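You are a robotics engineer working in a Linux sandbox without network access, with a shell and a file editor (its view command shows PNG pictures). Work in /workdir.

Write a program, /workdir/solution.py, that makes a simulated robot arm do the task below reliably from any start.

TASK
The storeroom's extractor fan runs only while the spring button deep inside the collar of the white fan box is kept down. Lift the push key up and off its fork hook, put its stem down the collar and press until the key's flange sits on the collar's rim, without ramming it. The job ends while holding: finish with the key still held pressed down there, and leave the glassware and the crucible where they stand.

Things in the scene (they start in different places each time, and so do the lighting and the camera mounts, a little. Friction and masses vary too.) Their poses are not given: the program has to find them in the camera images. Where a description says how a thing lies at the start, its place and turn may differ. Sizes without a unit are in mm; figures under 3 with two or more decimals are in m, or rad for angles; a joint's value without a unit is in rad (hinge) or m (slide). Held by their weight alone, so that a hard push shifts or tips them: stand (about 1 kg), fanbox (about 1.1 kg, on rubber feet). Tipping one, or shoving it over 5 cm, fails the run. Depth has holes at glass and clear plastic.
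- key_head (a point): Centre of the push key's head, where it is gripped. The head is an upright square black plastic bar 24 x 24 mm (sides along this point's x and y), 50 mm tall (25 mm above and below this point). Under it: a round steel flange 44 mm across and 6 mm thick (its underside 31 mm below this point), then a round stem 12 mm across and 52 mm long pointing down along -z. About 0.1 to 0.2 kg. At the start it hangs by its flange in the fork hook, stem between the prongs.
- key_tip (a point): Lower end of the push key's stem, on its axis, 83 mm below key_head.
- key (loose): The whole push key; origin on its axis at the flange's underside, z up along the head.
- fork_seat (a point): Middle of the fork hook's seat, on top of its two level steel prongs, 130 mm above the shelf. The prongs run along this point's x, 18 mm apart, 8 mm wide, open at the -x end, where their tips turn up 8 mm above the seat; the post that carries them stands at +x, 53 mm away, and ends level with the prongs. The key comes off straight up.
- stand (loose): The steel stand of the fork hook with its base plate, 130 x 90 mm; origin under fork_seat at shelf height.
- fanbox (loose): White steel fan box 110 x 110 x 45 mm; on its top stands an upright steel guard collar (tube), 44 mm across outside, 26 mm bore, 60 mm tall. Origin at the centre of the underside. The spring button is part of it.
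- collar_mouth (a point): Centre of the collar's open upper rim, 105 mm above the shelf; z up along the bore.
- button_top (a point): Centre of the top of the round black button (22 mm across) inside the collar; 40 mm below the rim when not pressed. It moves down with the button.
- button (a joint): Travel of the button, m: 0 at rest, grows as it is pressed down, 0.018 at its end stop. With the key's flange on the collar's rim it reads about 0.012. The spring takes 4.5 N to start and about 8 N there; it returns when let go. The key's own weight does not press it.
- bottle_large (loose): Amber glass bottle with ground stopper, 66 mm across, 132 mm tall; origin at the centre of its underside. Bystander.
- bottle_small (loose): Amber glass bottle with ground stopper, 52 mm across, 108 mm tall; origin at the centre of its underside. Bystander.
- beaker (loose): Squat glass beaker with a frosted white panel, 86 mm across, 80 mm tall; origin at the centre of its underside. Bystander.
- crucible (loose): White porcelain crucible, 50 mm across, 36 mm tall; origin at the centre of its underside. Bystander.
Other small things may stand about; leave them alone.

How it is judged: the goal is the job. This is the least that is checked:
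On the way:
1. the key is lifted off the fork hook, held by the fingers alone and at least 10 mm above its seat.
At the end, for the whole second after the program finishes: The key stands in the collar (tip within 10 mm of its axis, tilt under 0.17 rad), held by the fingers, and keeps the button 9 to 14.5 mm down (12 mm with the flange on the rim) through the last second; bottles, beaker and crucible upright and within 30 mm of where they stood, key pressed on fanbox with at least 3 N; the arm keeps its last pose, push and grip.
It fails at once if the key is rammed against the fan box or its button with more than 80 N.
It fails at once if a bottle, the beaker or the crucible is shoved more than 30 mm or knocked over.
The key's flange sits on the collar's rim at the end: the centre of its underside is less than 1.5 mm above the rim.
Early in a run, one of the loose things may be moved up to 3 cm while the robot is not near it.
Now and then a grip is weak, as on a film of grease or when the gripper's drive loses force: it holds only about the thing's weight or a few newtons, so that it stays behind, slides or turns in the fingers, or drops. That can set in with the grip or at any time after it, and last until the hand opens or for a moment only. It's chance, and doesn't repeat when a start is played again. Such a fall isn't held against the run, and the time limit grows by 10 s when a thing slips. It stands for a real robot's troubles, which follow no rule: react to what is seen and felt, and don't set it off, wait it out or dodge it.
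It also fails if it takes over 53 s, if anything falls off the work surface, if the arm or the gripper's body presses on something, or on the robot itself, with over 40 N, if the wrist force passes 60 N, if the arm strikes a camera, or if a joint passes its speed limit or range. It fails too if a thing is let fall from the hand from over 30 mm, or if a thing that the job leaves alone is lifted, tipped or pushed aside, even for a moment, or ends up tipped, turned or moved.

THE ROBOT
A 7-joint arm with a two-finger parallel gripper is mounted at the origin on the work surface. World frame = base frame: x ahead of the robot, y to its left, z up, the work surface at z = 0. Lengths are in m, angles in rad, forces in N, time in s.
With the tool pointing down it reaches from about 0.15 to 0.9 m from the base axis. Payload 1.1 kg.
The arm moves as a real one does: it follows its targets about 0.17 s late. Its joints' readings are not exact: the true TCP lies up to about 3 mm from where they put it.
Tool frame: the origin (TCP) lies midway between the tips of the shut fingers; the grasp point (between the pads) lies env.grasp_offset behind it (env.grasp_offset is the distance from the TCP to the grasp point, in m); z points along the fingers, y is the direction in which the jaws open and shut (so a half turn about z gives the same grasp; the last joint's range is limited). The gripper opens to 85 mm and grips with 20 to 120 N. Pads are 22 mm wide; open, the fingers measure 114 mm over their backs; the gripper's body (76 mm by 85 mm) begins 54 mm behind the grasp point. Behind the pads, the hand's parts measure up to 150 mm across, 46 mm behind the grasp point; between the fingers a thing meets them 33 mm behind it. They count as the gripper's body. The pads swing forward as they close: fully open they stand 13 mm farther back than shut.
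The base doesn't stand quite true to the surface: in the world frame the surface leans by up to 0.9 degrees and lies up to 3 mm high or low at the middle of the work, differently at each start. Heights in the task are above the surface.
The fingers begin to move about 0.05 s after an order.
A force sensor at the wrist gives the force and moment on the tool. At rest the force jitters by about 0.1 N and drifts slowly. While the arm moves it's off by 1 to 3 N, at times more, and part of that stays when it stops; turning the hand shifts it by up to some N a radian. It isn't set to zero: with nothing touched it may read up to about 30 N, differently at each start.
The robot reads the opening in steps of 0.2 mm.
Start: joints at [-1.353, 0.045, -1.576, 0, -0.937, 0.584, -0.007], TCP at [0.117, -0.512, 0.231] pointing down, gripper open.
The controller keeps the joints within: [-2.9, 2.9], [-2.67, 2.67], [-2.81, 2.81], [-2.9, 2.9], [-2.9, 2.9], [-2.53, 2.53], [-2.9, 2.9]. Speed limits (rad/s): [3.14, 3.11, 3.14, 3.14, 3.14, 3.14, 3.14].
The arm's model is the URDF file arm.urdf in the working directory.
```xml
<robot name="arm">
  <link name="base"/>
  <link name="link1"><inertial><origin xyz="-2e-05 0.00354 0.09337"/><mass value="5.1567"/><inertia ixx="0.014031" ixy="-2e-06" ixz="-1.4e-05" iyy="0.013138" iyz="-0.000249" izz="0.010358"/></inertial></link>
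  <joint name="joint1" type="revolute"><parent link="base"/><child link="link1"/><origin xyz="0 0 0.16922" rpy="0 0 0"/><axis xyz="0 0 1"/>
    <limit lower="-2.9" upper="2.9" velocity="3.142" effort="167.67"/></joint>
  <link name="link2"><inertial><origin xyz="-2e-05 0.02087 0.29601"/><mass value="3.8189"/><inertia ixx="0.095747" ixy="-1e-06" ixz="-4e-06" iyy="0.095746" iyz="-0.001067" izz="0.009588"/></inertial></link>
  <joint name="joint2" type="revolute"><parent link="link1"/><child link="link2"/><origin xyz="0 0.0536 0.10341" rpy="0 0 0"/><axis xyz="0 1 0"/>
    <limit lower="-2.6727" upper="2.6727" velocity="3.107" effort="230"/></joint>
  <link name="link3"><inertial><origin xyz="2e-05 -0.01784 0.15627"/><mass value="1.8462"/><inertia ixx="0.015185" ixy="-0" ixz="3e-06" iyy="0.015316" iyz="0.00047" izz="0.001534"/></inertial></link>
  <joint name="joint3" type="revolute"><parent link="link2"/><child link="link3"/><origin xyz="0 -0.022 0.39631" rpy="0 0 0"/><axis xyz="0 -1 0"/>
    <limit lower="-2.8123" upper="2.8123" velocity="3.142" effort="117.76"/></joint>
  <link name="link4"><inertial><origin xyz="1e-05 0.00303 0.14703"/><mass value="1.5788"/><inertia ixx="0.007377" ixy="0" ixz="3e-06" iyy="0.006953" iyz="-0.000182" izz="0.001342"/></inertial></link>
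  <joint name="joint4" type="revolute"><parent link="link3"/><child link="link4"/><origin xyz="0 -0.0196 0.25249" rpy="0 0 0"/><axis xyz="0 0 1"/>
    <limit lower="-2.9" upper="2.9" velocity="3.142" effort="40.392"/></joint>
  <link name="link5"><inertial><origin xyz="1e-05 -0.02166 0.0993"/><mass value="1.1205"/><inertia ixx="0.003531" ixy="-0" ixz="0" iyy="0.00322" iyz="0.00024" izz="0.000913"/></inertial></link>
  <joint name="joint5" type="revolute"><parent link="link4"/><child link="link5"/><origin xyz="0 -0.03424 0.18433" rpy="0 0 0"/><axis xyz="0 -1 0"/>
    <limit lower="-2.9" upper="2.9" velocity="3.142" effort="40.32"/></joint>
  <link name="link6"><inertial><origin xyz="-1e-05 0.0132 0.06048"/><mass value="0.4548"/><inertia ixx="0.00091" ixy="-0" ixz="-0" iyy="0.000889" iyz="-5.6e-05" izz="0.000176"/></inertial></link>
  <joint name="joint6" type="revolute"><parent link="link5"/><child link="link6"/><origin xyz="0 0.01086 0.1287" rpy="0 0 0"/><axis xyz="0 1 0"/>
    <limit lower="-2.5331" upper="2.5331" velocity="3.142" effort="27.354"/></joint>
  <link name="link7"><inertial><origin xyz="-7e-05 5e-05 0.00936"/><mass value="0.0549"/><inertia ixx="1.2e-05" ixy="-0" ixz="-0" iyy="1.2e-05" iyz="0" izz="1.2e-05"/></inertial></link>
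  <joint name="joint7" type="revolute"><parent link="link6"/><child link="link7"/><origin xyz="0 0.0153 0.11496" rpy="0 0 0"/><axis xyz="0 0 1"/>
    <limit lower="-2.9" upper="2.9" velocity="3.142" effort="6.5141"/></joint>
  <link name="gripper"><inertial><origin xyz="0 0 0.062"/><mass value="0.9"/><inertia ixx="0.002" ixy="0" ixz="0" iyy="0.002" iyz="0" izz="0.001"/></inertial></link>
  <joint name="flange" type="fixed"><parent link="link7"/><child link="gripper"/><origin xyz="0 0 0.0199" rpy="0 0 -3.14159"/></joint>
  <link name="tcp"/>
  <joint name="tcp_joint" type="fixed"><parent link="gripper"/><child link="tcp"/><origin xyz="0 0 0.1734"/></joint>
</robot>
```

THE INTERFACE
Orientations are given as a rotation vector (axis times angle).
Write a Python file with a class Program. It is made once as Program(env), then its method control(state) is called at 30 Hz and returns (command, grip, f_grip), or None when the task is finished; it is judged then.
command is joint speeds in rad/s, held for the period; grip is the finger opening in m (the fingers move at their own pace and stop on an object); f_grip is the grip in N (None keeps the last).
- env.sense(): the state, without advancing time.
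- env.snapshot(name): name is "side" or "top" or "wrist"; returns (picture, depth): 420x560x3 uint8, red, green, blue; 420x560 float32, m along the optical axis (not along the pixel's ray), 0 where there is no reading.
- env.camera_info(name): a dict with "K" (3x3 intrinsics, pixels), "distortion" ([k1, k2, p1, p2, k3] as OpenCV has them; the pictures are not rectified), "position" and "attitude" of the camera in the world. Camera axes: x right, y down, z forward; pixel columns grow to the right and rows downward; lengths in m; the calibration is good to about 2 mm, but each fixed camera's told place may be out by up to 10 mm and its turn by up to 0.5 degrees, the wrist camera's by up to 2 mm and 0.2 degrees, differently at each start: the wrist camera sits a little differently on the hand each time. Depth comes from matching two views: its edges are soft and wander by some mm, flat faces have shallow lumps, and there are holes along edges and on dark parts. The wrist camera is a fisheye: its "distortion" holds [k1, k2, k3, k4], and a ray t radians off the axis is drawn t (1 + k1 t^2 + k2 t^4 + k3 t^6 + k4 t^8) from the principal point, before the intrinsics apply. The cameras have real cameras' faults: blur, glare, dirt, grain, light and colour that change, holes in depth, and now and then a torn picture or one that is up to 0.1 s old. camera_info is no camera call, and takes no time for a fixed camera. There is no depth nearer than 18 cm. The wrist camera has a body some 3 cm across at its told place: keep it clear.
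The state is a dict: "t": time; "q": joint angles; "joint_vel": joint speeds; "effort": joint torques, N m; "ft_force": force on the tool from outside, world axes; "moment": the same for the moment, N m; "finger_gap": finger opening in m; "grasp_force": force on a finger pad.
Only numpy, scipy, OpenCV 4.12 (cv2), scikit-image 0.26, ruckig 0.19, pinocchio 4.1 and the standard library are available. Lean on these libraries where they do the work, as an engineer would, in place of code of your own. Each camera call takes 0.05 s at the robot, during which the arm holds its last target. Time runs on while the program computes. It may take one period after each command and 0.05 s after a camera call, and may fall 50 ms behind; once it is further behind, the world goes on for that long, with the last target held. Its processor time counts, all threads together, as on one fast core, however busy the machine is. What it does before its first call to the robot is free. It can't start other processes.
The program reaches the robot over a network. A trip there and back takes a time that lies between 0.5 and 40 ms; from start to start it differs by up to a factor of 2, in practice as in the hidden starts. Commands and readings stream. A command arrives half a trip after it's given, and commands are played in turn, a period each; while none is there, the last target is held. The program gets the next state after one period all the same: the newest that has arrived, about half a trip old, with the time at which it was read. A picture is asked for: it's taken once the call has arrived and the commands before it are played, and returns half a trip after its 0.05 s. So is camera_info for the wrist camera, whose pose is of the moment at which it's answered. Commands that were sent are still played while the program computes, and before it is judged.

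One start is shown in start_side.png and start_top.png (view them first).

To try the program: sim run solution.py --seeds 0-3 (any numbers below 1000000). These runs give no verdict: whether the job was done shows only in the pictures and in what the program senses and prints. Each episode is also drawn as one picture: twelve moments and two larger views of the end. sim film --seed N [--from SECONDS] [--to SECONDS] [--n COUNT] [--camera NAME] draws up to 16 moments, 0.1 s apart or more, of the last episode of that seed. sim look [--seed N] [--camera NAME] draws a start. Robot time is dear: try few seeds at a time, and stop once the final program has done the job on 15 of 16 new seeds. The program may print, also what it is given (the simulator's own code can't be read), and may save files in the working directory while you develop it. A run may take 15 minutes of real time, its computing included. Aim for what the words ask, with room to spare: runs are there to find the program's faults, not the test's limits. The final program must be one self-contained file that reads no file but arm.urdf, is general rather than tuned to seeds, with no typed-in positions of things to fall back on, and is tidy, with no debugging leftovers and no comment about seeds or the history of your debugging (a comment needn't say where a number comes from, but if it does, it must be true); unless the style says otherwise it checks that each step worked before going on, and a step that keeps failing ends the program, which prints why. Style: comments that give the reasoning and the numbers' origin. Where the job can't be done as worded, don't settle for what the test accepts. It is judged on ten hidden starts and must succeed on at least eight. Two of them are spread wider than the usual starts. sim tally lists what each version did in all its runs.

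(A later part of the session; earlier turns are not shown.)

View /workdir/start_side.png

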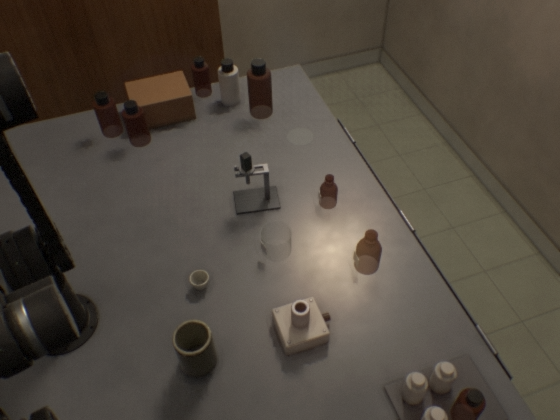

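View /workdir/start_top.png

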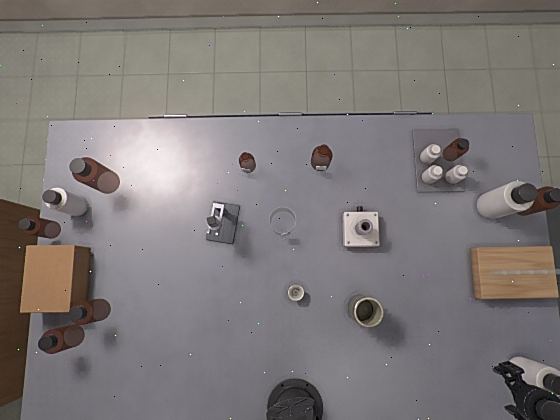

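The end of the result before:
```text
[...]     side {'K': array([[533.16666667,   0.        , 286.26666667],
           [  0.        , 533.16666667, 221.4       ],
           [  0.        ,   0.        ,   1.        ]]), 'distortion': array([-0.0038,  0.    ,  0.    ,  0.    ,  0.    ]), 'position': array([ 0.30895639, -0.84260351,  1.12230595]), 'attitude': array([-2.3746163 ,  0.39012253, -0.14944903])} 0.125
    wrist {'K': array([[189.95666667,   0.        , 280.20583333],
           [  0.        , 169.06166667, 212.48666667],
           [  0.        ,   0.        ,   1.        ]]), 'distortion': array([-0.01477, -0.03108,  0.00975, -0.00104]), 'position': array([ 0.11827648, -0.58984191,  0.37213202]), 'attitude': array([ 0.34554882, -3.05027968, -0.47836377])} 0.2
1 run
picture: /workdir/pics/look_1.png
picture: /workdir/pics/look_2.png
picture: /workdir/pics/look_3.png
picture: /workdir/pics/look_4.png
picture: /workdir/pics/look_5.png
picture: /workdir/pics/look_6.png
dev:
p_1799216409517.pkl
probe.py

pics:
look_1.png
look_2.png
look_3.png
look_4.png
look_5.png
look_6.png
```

```bash
cd /workdir; python3 -c "
import cv2,numpy as np,pickle,glob
I=[cv2.imread(f'pics/look_{i}.png') for i in range(1,7)]
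print(I[0].shape)
cv2.imwrite('dev/a.png',np.vstack([np.hstack(I[:3]),np.hstack(I[3:])]))
d=pickle.load(open(glob.glob('dev/p_*.pkl')[0],'rb'))
R=[];D=[]
for c,(a,b) in [('top',(1.05,1.35)),('side',(1,1.9)),('wrist',(.1,.8))]:
  im,z=d[c][0];R.append(im[...,::-1]);v=cv2.applyColorMap(np.clip((z-a)/(b-a)*255,0,255).astype('u1'),cv2.COLORMAP_TURBO);v[z==0]=0;D.append(v)
cv2.imwrite('dev/b.png',np.vstack([np.hstack(R),np.hstack(D)]))
"
```

View /workdir/dev/a.png

View /workdir/dev/b.png

```text
(420, 560, 3)
```

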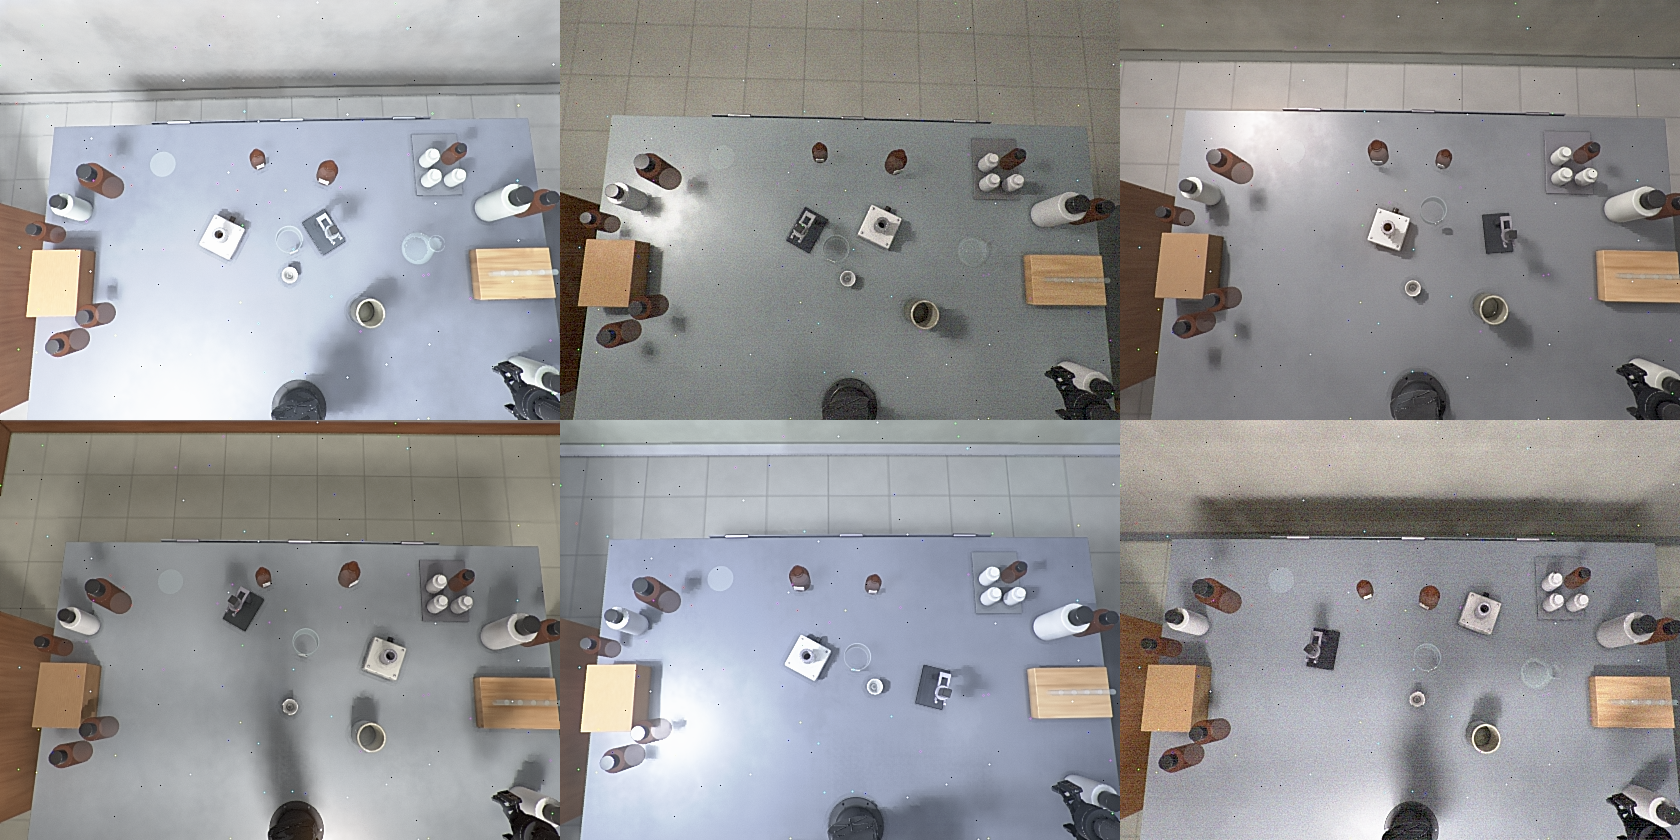

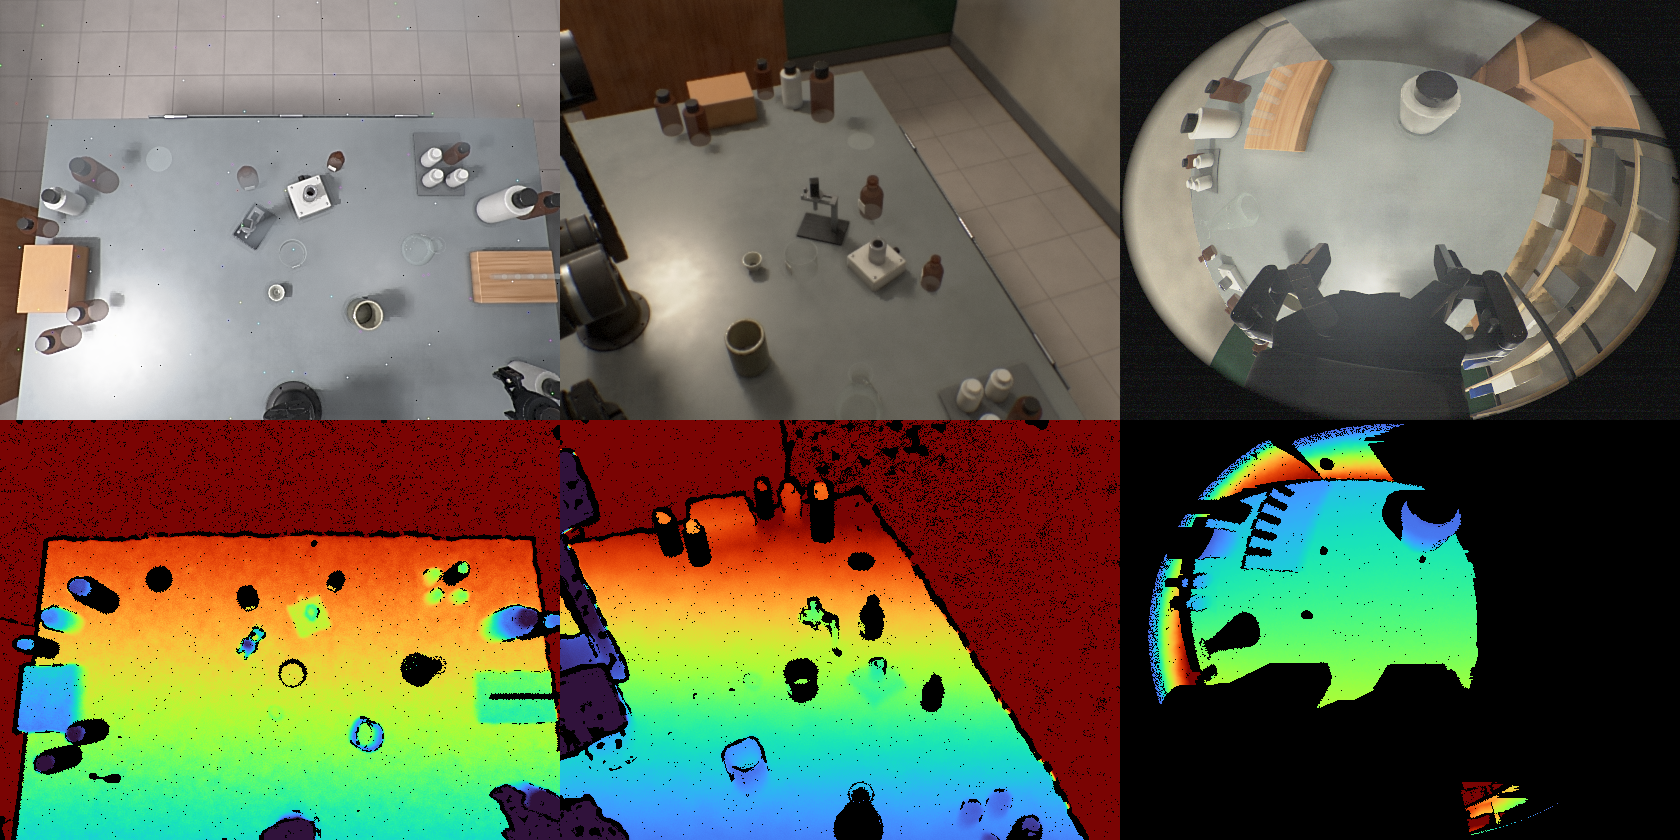

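```bash
cd /workdir; cat > dev/h.py <<'E'
import cv2,numpy as np,pickle,glob,pinocchio as pin
from scipy.spatial.transform import Rotation as Ro
d=pickle.load(open(glob.glob('dev/p_*.pkl')[0],'rb'))
out=[]
for c in ['top','side']:
  (im,z),ci=d[c]
  uv=np.stack(np.meshgrid(np.arange(560.),np.arange(420.)),-1).reshape(-1,1,2)
  n=cv2.undistortPoints(uv,ci['K'],ci['distortion']).reshape(420,560,2)
  P=np.dstack([n,np.ones((420,560))])*z[...,None]@Ro.from_rotvec(ci['attitude']).as_matrix().T+ci['position']
  m=(z>0)&(abs(P[...,2])<.02)&(P[...,0]>.2)&(P[...,0]<.75)&(abs(P[...,1])<.45)
  A=np.c_[P[m][:,:2],np.ones(m.sum())];k=np.linalg.lstsq(A,P[m][:,2])[0];print(k,np.std(A@k-P[m][:,2]))
  h=P[...,2]-P[...,:2]@k[:2]-k[2]
  v=cv2.applyColorMap(np.clip(h/.2*255,0,255).astype('u1'),cv2.COLORMAP_TURBO);v[z==0]=0
  s=(slice(150,290),slice(210,360)) if c=='top' else (slice(160,300),slice(220,370))
  out.append(cv2.resize(np.hstack([im[...,::-1][s],v[s]]),None,fx=4,fy=4,interpolation=0))
cv2.imwrite('dev/a.png',np.vstack(out))
m=pin.buildModelFromUrdf('arm.urdf');D=m.createData();pin.framesForwardKinematics(m,D,d['st']['q']);T=D.oMf[m.getFrameId('tcp')];print(T)
ci=d['wrist'][1];print(T.inverse()*pin.SE3(pin.exp3(ci['attitude']),ci['position']))
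E
python3 dev/h.py
```

View /workdir/dev/a.png

```text
[-0.00233939  0.00986493  0.00949781] 0.003566760966720245
[-0.00604019  0.01267626  0.00013366] 0.0045872079282612745
  R =
    0.222843    -0.974854 -0.000207152
   -0.974853    -0.222843   0.00134195
 -0.00135436 -9.70999e-05    -0.999999
  p =   0.11695 -0.511404  0.230623

  R =
0.000857432   -0.952409    -0.30482
          1 0.000824626  0.00023637
2.62417e-05    -0.30482     0.95241
  p = 0.0765694 0.0161721 -0.141614
```

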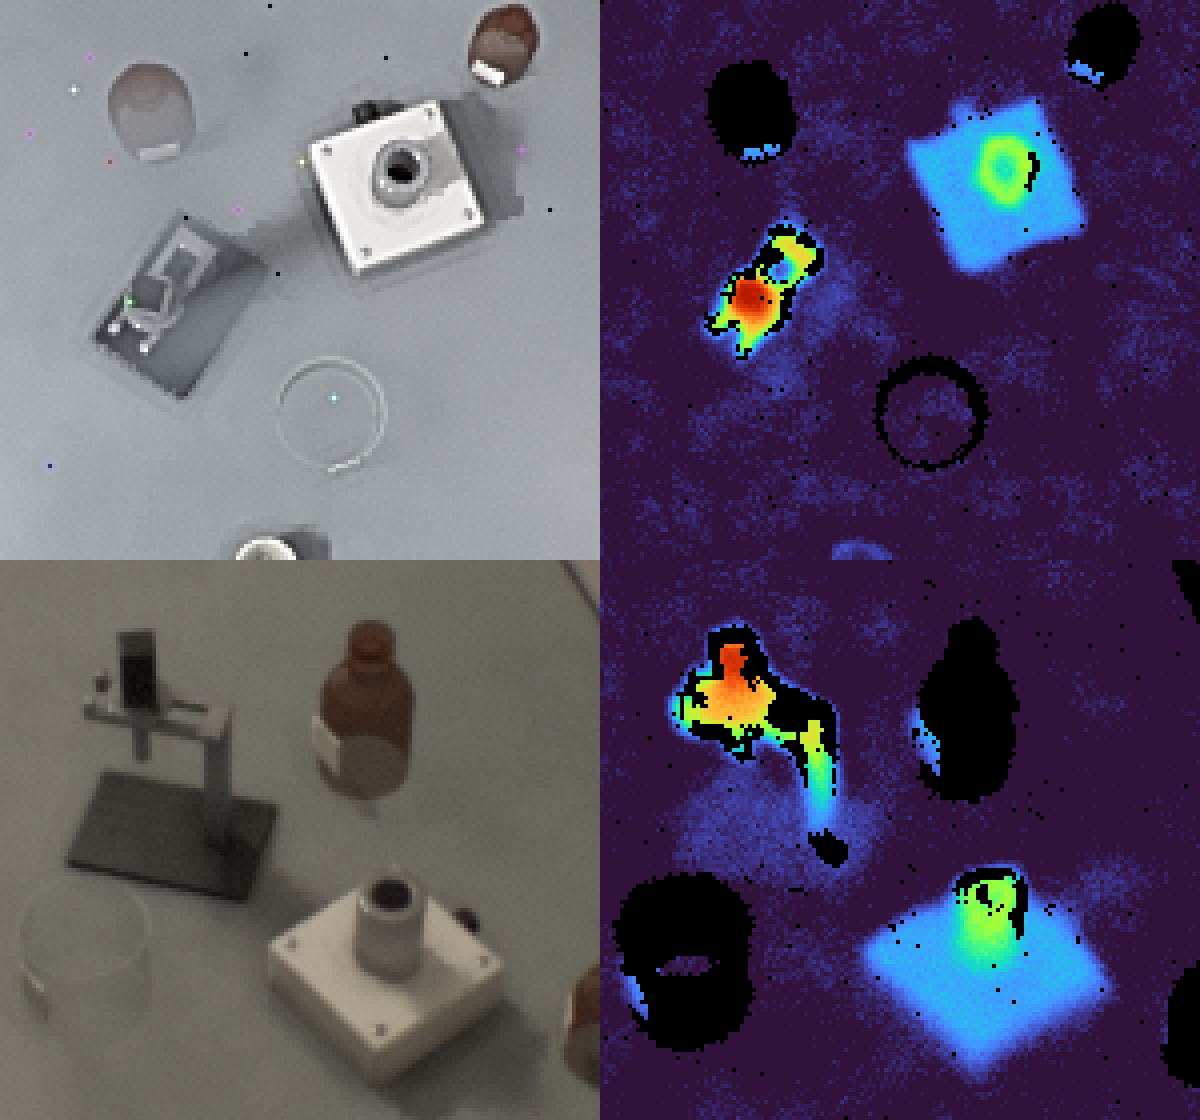

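```bash
cd /workdir; cat > dev/base.py <<'E'
import cv2
import numpy as np
import pinocchio as pin
from ruckig import InputParameter, Ruckig, Trajectory
from scipy import ndimage
from scipy.spatial import cKDTree
cv2.setNumThreads(1)
DT=1/30
def down(p,yaw):
    c,s=np.cos(yaw),np.sin(yaw)
    return pin.SE3(np.array([[c,s,0],[s,-c,0],[0,0,-1.]]),np.array(p,float))
class Arm:
    def __init__(s,q):
        s.m=pin.buildModelFromUrdf('arm.urdf');s.d=s.m.createData();s.f=s.m.getFrameId('tcp');s.rest=q.copy()
    def fk(s,q):
        pin.framesForwardKinematics(s.m,s.d,q);return s.d.oMf[s.f].copy()
    def ik(s,T,q,n=3,pull=.02):
        q=q.copy()
        for i in range(n):
            C=s.fk(q);e=np.r_[T.translation-C.translation,pin.log3(T.rotation@C.rotation.T)]
            J=pin.computeFrameJacobian(s.m,s.d,q,s.f,pin.LOCAL_WORLD_ALIGNED)
            Ji=J.T@np.linalg.inv(J@J.T+1e-5*np.eye(6))
            b=(s.rest-q)*np.array([0,0,0,1,1,1,0])*pull
            dq=Ji@e+b-Ji@(J@b)
            q+=dq*min(1,.3/max(abs(dq).max(),1e-9))
        return q
class Cam:
    def __init__(s,info,fish):
        s.K=info['K'];s.D=info['distortion'];s.fish=fish
        uv=np.stack(np.meshgrid(np.arange(560.),np.arange(420.)),-1).reshape(-1,1,2)
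        n=cv2.fisheye.undistortPoints(uv,s.K,s.D) if fish else cv2.undistortPoints(uv,s.K,s.D)
        s.rays=np.dstack([n.reshape(420,560,2),np.ones((420,560))]).astype('f4')
    def cloud(s,z,ci):
        return (s.rays*z[...,None])@pin.exp3(ci['attitude']).T+ci['position']
def coarse(cam,z,ci):
    P=cam.cloud(z,ci)[z>0]
    P=P[(P[:,0]>.15)&(np.hypot(P[:,0],P[:,1])<.9)&(abs(P[:,1])<.5)&(P[:,2]>-.05)]
    m=abs(P[:,2])<.03
    for t in(.01,.005,.004):
        k=np.linalg.lstsq(np.c_[P[m,:2],np.ones(m.sum())],P[m,2])[0];h=P[:,2]-P[:,:2]@k[:2]-k[2];m=abs(h)<t
    P[:,2]=h
    tr=cKDTree(P[:,:2]);res=[]
    best=(-1,)
    for c in P[abs(h-.105)<.012][::3]:
        Q=P[tr.query_ball_point(c[:2],.055)];r=np.hypot(*(Q[:,:2]-c[:2]).T)
        sc=((r>.028)&(abs(Q[:,2]-.045)<.008)).sum()
        if sc>best[0]:best=(sc,c)
    c=best[1];Q=P[tr.query_ball_point(c[:2],.04)];box=Q[Q[:,2]>.09].mean(0)
    best=(-1e9,)
    for c in P[abs(h-.18)<.015]:
        Q=P[tr.query_ball_point(c[:2],.07)];r=np.hypot(*(Q[:,:2]-c[:2]).T)
        sc=min(((r<.016)&(abs(Q[:,2]-.18)<.02)).sum(),25)+min(((r>.016)&(abs(Q[:,2]-.13)<.015)).sum(),30)-((r>.025)&(Q[:,2]>.155)).sum()-((r>.02)&(abs(Q[:,2]-.07)<.04)).sum()*.2
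        if sc>best[0]:best=(sc,c)
    c=best[1];Q=P[tr.query_ball_point(c[:2],.03)];key=Q[Q[:,2]>.165].mean(0)
    return box,key
E
cat dev/base.py > dev/collect.py; cat >> dev/collect.py <<'E'
import pickle,time
class Program:
    def __init__(s,env):
        s.env=env;s.g=None;s.grip=.085;s.f=60;s.log=[];s.shots=[]
        s.top=Cam(env.camera_info('top'),False)
    def control(s,st):
        s.st=st
        if s.g is None:
            s.q=st['q'].copy();s.arm=Arm(s.q);s.g=s.run()
        try:q=next(s.g)
        except StopIteration:
            pickle.dump((s.shots,s.log),open('/workdir/dev/c_%d.pkl'%int(time.time()*1000),'wb'));return None
        v=(q-s.q)/DT;s.q=q;s.log.append((st,q))
        return v,s.grip,s.f
    def shot(s,c,tag):
        a=s.env.snapshot(c);ci=s.env.camera_info(c);s.shots.append((tag,c,a,ci,s.env.sense()));return a,ci
    def wait(s,t):
        for i in range(int(t/DT)):yield s.q
    def jmove(s,T):
        g=s.arm.ik(T,s.q,60,.1);i=InputParameter(7);i.current_position=s.q;i.target_position=g
        i.max_velocity=[1.3]*7;i.max_acceleration=[3]*7;i.max_jerk=[15]*7;tr=Trajectory(7);Ruckig(7).calculate(i,tr)
        for t in np.arange(DT,tr.duration+DT,DT):yield np.array(tr.at_time(min(t,tr.duration))[0])
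    def run(s):
        (im,z),ci=s.shot('top','top');s.shot('side','side');box,key=coarse(s.top,z,ci);print(box,key)
        T=s.arm.fk(s.q);T.translation[2]=.32
        yield from s.jmove(T)
        for tag,p,zz in[('box',box,.25),('key',key,.28)]:
            yaw=np.arctan2(p[1],p[0])
            for off,dz in[(.0766,.04),(.0766,0),(0,0)]:
                T=down([p[0],p[1],zz+dz],yaw);T.translation-=T.rotation@np.array([off,.016*off/.0766,0])
                yield from s.jmove(T);yield from s.wait(.5);s.shot('wrist',tag)
            T.translation[2]=.3;yield from s.jmove(T)
        s.shot('top','top2')
E
sim run dev/collect.py --seeds 0-3
```

```text
seed 0: ran (12.2 s, 0.06 s of it while the program computed)
  peaks (forces smoothed over 0.04 s; joint_speed as a share of its limit): {'wrist_N': 1.65, 'joint_speed': 0.41}
  printed:
    [ 0.66687829 -0.05889313  0.09527335] [0.55789059 0.12899269 0.17780438]
seed 1: ran (12.69 s, 0.05 s of it while the program computed)
  peaks (forces smoothed over 0.04 s; joint_speed as a share of its limit): {'wrist_N': 1.45, 'joint_speed': 0.41}
  printed:
    [0.53233185 0.24943657 0.09471546] [ 0.52596808 -0.09318103  0.17764737]
seed 2: ran (12.11 s, 0.05 s of it while the program computed)
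  peaks (forces smoothed over 0.04 s; joint_speed as a share of its limit): {'wrist_N': 1.44, 'joint_speed': 0.41}
  printed:
    [ 0.5721282  -0.08734806  0.09479884] [0.54420617 0.15815493 0.17944484]
seed 3: ran (12.52 s, 0.05 s of it while the program computed)
  peaks (forces smoothed over 0.04 s; joint_speed as a share of its limit): {'wrist_N': 1.41, 'joint_speed': 0.41}
  printed:
    [0.53110645 0.09679251 0.09291237] [ 0.50908899 -0.25905574  0.17809308]
seed 0 drawn, picture: /workdir/pics/film_5_0.png
seed 1 drawn, picture: /workdir/pics/film_5_1.png
seed 2 drawn, picture: /workdir/pics/film_5_2.png
seed 3 drawn, picture: /workdir/pics/film_5_3.png
4 run
```

```bash
cd /workdir; cat > dev/v.py <<'E'
import sys;sys.path.insert(0,'dev')
from base import *
import pickle,glob
np.set_printoptions(precision=4,suppress=True,linewidth=150)
rows=[];full=[]
for f in sorted(glob.glob('dev/c_*.pkl')):
  sh,log=pickle.load(open(f,'rb'));arm=Arm(log[0][1]);row=[];row2=[]
  for i,(tag,c,(im,z),ci,st) in enumerate(sh):
    if c!='wrist':continue
    X=arm.fk(st['q']).inverse()*pin.SE3(pin.exp3(ci['attitude']),ci['position']);print(tag,X.translation,pin.log3(X.rotation),st['ft_force'])
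    if i in(3,6):
      cam=Cam(ci,True);h=cam.cloud(z,ci)[...,2]
      v=cv2.applyColorMap(np.clip(h/.2*255,0,255).astype('u1'),cv2.COLORMAP_TURBO);v[z==0]=0
      s=(slice(105,205),slice(230,330));row.append(cv2.resize(np.hstack([im[...,::-1][s],v[s]]),None,fx=4,fy=4,interpolation=cv2.INTER_CUBIC))
    if len(rows)==0:full.append(im[...,::-1])
  print('q err',log[-1][0]['q']-log[-1][1])
  rows.append(np.hstack(row))
cv2.imwrite('dev/a.png',np.vstack(rows));cv2.imwrite('dev/b.png',np.vstack([np.hstack(full[:3]),np.hstack(full[3:])]))
E
python3 dev/v.py
```

View /workdir/dev/a.png

View /workdir/dev/b.png

```text
box [ 0.0765  0.0162 -0.1416] [-0.2432 -0.243   1.5563] [  2.6801   5.9049 -10.4448]
box [ 0.0766  0.0162 -0.1416] [-0.2431 -0.243   1.5563] [  2.5411   5.9237 -10.0039]
box [ 0.0766  0.0162 -0.1416] [-0.2431 -0.243   1.5563] [  2.6092   5.8751 -10.047 ]
key [ 0.0766  0.0162 -0.1416] [-0.2432 -0.243   1.5563] [  2.7712   5.795  -10.03  ]
key [ 0.0765  0.0162 -0.1416] [-0.2431 -0.2429  1.5563] [ 2.3025  5.3626 -9.8066]
key [ 0.0766  0.0162 -0.1416] [-0.2431 -0.243   1.5563] [  2.4522   5.6286 -10.0886]
q err [ 0.      0.0013 -0.0108 -0.0002  0.0066 -0.0075 -0.    ]
box [ 0.0765  0.0162 -0.1416] [-0.2432 -0.243   1.5563] [ 2.7178 -0.3636  0.1232]
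box [ 0.0766  0.0162 -0.1416] [-0.2431 -0.243   1.5563] [ 2.4081 -0.0692  0.4545]
box [ 0.0765  0.0162 -0.1416] [-0.2432 -0.243   1.5563] [ 2.7883  0.0214 -0.0599]
key [ 0.0766  0.0162 -0.1416] [-0.2432 -0.243   1.5563] [ 2.722  -0.0882 -0.1075]
key [ 0.0766  0.0162 -0.1416] [-0.2431 -0.2429  1.5563] [ 2.4082 -0.1107  0.1299]
key [ 0.0765  0.0162 -0.1416] [-0.2431 -0.243   1.5564] [ 2.4936 -0.0205 -0.2271]
q err [ 0.0001  0.0014 -0.0119 -0.      0.0069 -0.0082 -0.    ]
box [ 0.0766  0.0162 -0.1416] [-0.2431 -0.243   1.5564] [-0.1574 -2.3009 -8.64  ]
box [ 0.0766  0.0162 -0.1416] [-0.2431 -0.243   1.5563] [-0.1735 -2.0706 -8.3935]
box [ 0.0766  0.0162 -0.1416] [-0.243  -0.2429  1.5563] [-0.5571 -1.9509 -8.546 ]
key [ 0.0766  0.0162 -0.1416] [-0.2432 -0.2431  1.5564] [-0.35   -1.9791 -8.7315]
key [ 0.0765  0.0162 -0.1416] [-0.2431 -0.243   1.5563] [-0.0458 -2.079  -8.7048]
key [ 0.0766  0.0162 -0.1416] [-0.2431 -0.243   1.5563] [-0.2671 -2.1415 -9.0349]
q err [-0.      0.0014 -0.0108 -0.0001  0.0067 -0.0076  0.    ]
box [ 0.0766  0.0162 -0.1416] [-0.2431 -0.243   1.5563] [ 0.9273 -5.0052 -2.5623]
box [ 0.0766  0.0162 -0.1416] [-0.2431 -0.243   1.5563] [ 0.7636 -5.2205 -2.7333]
box [ 0.0766  0.0162 -0.1416] [-0.2431 -0.243   1.5563] [ 0.728  -5.1178 -2.7387]
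key [ 0.0766  0.0162 -0.1416] [-0.2431 -0.243   1.5563] [ 1.3221 -5.4132 -2.4733]
key [ 0.0766  0.0162 -0.1416] [-0.2431 -0.243   1.5563] [ 1.0493 -5.2391 -2.4763]
key [ 0.0766  0.0162 -0.1416] [-0.2431 -0.243   1.5563] [ 1.1028 -5.0057 -2.5773]
q err [-0.      0.0017 -0.0118  0.0002  0.0091 -0.0101 -0.    ]
```

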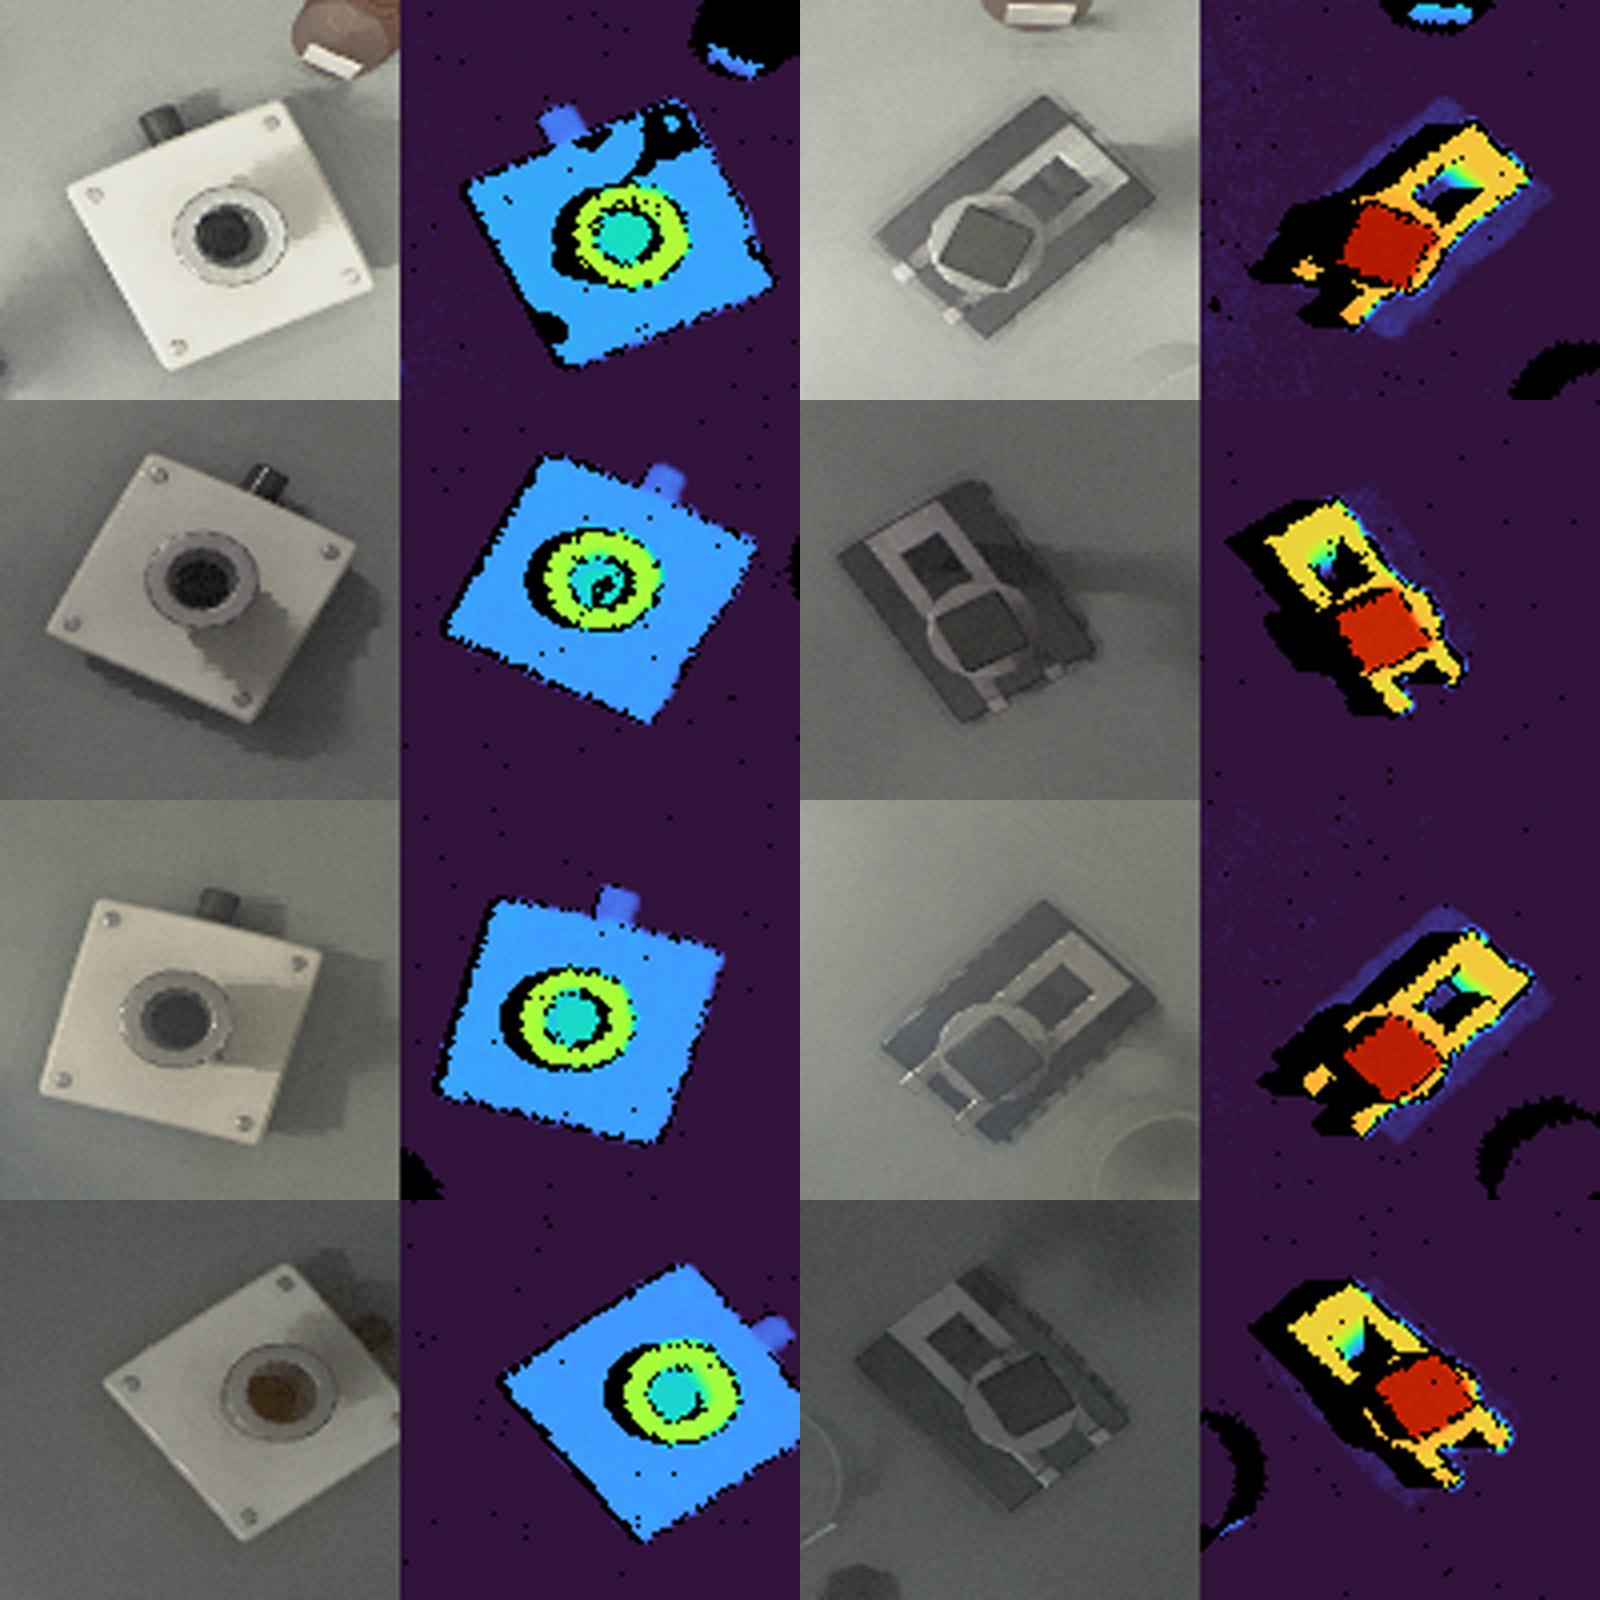

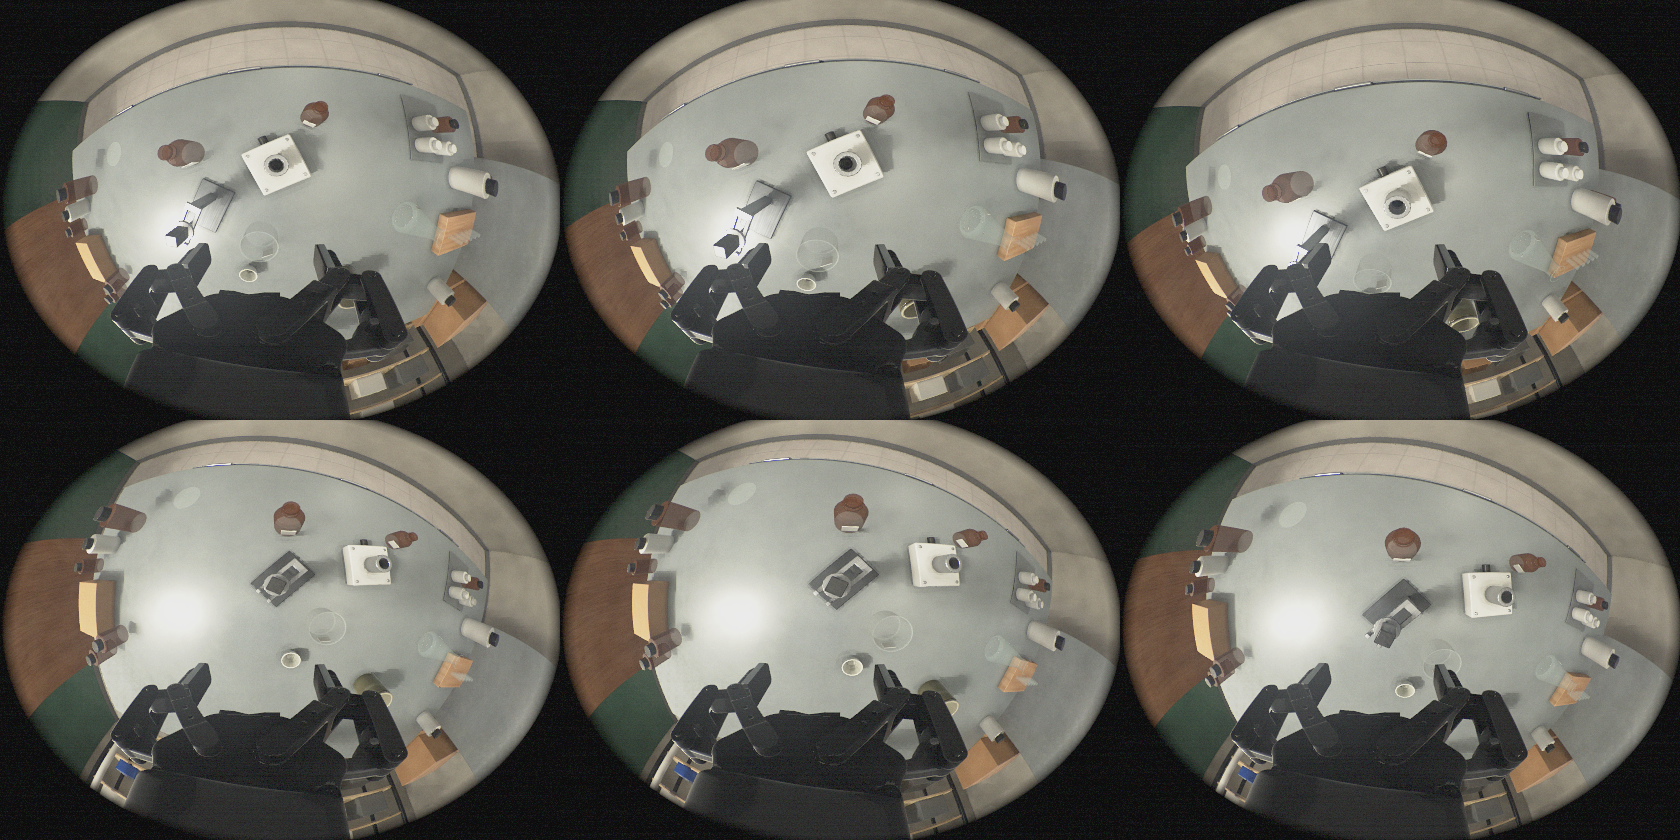

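```bash
cd /workdir; cat > dev/fine.py <<'E'
from base import *
from scipy.optimize import least_squares
def project(ci,P):
    Q=(P.reshape(-1,3)-ci['position'])@pin.exp3(ci['attitude'])
    return cv2.fisheye.distortPoints((Q[:,:2]/Q[:,2:]).reshape(-1,1,2),ci['K'],ci['distortion']).reshape(*P.shape[:-1],2)
def patch(im,ci,c,half=.035,px=.0005):
    g=np.arange(-half,half+px/2,px);X,Y=np.meshgrid(g,g)
    uv=project(ci,np.dstack([X+c[0],Y+c[1],X*0+c[2]])).astype('f4')
    return cv2.remap(im,uv,None,cv2.INTER_CUBIC)
def outline(pt,pts,nrm,reach):
    g=cv2.GaussianBlur(np.log(pt.astype('f4').mean(2)+10),(0,0),1.2);gx=cv2.Sobel(g,-1,1,0);gy=cv2.Sobel(g,-1,0,1)
    n=g.shape[0]//2;r=int(reach/.0005);S=np.zeros((2*r+1,2*r+1),'f4')
    for (i,j),(a,b) in zip(np.round(pts/.0005).astype(int)+n,nrm):
        s=(slice(j-r,j+r+1),slice(i-r,i+r+1));e=a*gx[s]+b*gy[s];S+=np.sign(e)*np.sqrt(abs(e))
    j,i=np.unravel_index(S.argmax(),S.shape);return S.max()/len(pts),np.array([i-r,j-r])*.0005
def square(yaw):
    t=np.linspace(-.010,.010,10);N=np.array([[np.cos(a),np.sin(a)] for a in yaw+np.arange(4)*np.pi/2])
    return np.vstack([n*.012+t[:,None]*[-n[1],n[0]] for n in N]),np.repeat(N,10,0)
def ring(r):
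    a=np.linspace(0,2*np.pi,40,endpoint=False);N=np.c_[np.cos(a),np.sin(a)];return N*r,N
if __name__=='__main__':
  import pickle,glob
  np.set_printoptions(precision=4,suppress=True,linewidth=150)
  rows=[]
  for f in sorted(glob.glob('dev/c_*.pkl')):
    sh,log=pickle.load(open(f,'rb'));box,key=coarse(Cam(sh[0][3],0),sh[0][2][1],sh[0][3]);row=[]
    for tag,c,(im,z),ci,st in sh:
      if c!='wrist':continue
      P=Cam(ci,1).cloud(z,ci)[z>0];c0=box if tag=='box' else key;H=.105 if tag=='box' else .186
      Q=P[(np.hypot(*(P[:,:2]-c0[:2]).T)<.06)&(abs(P[:,2]-H)<.012)];zz=np.median(Q[:,2]);Q=Q[abs(Q[:,2]-zz)<.004];c=np.r_[Q[:,:2].mean(0),zz]
      pt=patch(im,ci,c)
      if tag=='key':
        R=[(*outline(pt,*square(y),.005),y) for y in np.radians(np.arange(0,90,3))];s,d,y=max(R,key=lambda r:r[0]);pts=square(y)[0]
        print(tag,c,d*1e3,c[:2]+d,round(s,2),np.degrees(y).round(),cv2.minAreaRect((Q[:,:2]*1e3).astype('f4'))[1:])
      else:
        s,d=outline(pt,*ring(.013),.005);s2,d2=outline(pt,*ring(.022),.005);pts=np.vstack([ring(.013)[0],ring(.022)[0]]);print(tag,c,d*1e3,c[:2]+d,round(s,2),d2*1e3,round(s2,2))
      v=cv2.resize(pt[...,::-1],None,fx=2,fy=2)
      for p in pts:cv2.circle(v,tuple(((p+d)/.00025+141).astype(int)),1,(0,0,255),-1)
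      row.append(v)
    rows.append(np.hstack(row));print()
  cv2.imwrite('dev/a.png',np.vstack(rows))
E
python3 dev/fine.py
```

View /workdir/dev/a.png

```text
box [ 0.6583 -0.0507  0.1035] [-0.5 -0.5] [ 0.6578 -0.0512] 1.1 [ 0.5 -1.5] 0.47
box [ 0.6603 -0.0686  0.1036] [ 0.5 -0.5] [ 0.6608 -0.0691] 1.13 [ 1.  -0.5] 0.56
box [ 0.6613 -0.0683  0.1033] [-0.5 -0.5] [ 0.6608 -0.0688] 1.15 [ 0.5 -1. ] 0.38
key [0.5492 0.1326 0.1864] [ 0.  -0.5] [0.5492 0.1321] 0.92 78.0 ((23.726198196411133, 22.72943687438965), 78.43399810791016)
key [0.5492 0.1325 0.1862] [ 0.  -0.5] [0.5492 0.132 ] 0.97 78.0 ((23.293872833251953, 23.547582626342773), 78.9847640991211)
key [0.5508 0.1326 0.1866] [-1. -1.] [0.5498 0.1316] 0.87 78.0 ((22.69431495666504, 23.72017478942871), 73.78226470947266)

box [0.5507 0.1018 0.1009] [ 0.5 -0.5] [0.5512 0.1013] 1.16 [-1.  -1.5] 0.5
box [0.5503 0.1013 0.1009] [ 0.5 -0.5] [0.5508 0.1008] 1.14 [-0.5 -1. ] 0.56
box [0.5519 0.1012 0.1011] [-1.5 -0.5] [0.5504 0.1007] 1.19 [-1. -1.] 0.53
key [ 0.5101 -0.2517  0.1799] [-0.5 -0.5] [ 0.5096 -0.2522] 0.97 0.0 ((22.045991897583008, 21.697689056396484), 2.286223888397217)
key [ 0.5099 -0.2519  0.1795] [-0.5 -0.5] [ 0.5094 -0.2524] 0.99 0.0 ((23.689491271972656, 22.532230377197266), 4.520172595977783)
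key [ 0.5107 -0.253   0.1799] [-0.5  0. ] [ 0.5102 -0.253 ] 0.88 0.0 ((22.49138641357422, 24.383609771728516), 2.4741194248199463)

box [ 0.5768 -0.076   0.1011] [-1.  -1.5] [ 0.5758 -0.0775] 0.88 [-1.  -2.5] 0.56
box [ 0.5759 -0.0774  0.1011] [ 0.  -0.5] [ 0.5759 -0.0779] 0.9 [-0.5 -1.5] 0.57
box [ 0.5778 -0.078   0.1011] [-1.5  0. ] [ 0.5763 -0.078 ] 0.93 [-1.  0.] 0.5
key [0.5317 0.158  0.1844] [ 0. -1.] [0.5317 0.157 ] 0.67 57.0 ((22.410404205322266, 21.915559768676758), 57.470787048339844)
key [0.5317 0.1577 0.184 ] [ 0.  -0.5] [0.5317 0.1572] 0.69 57.0 ((22.4338321685791, 21.746633529663086), 57.4497184753418)
key [0.5337 0.1577 0.1842] [-0.5 -0.5] [0.5332 0.1572] 0.66 60.0 ((22.55924415588379, 23.115604400634766), 60.962928771972656)

box [0.5569 0.2289 0.0997] [1.5 0. ] [0.5584 0.2289] 0.95 [1.5 0. ] 0.41
box [0.5576 0.2294 0.1   ] [ 0.5 -1.5] [0.5581 0.2279] 0.92 [ 0. -1.] 0.55
box [0.5583 0.2295 0.1004] [-1.  -1.5] [0.5573 0.228 ] 1.05 [ 0. -1.] 0.39
key [ 0.5351 -0.1015  0.1821] [ 0. -1.] [ 0.5351 -0.1025] 0.91 21.0 ((22.02592658996582, 22.928529739379883), 20.089218139648438)
key [ 0.5351 -0.1015  0.1822] [ 0. -1.] [ 0.5351 -0.1025] 0.98 21.0 ((23.24808120727539, 22.93568992614746), 19.99907112121582)
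key [ 0.5352 -0.1019  0.1823] [ 0.  -0.5] [ 0.5352 -0.1024] 0.81 21.0 ((23.953479766845703, 23.350400924682617), 20.696748733520508)
```

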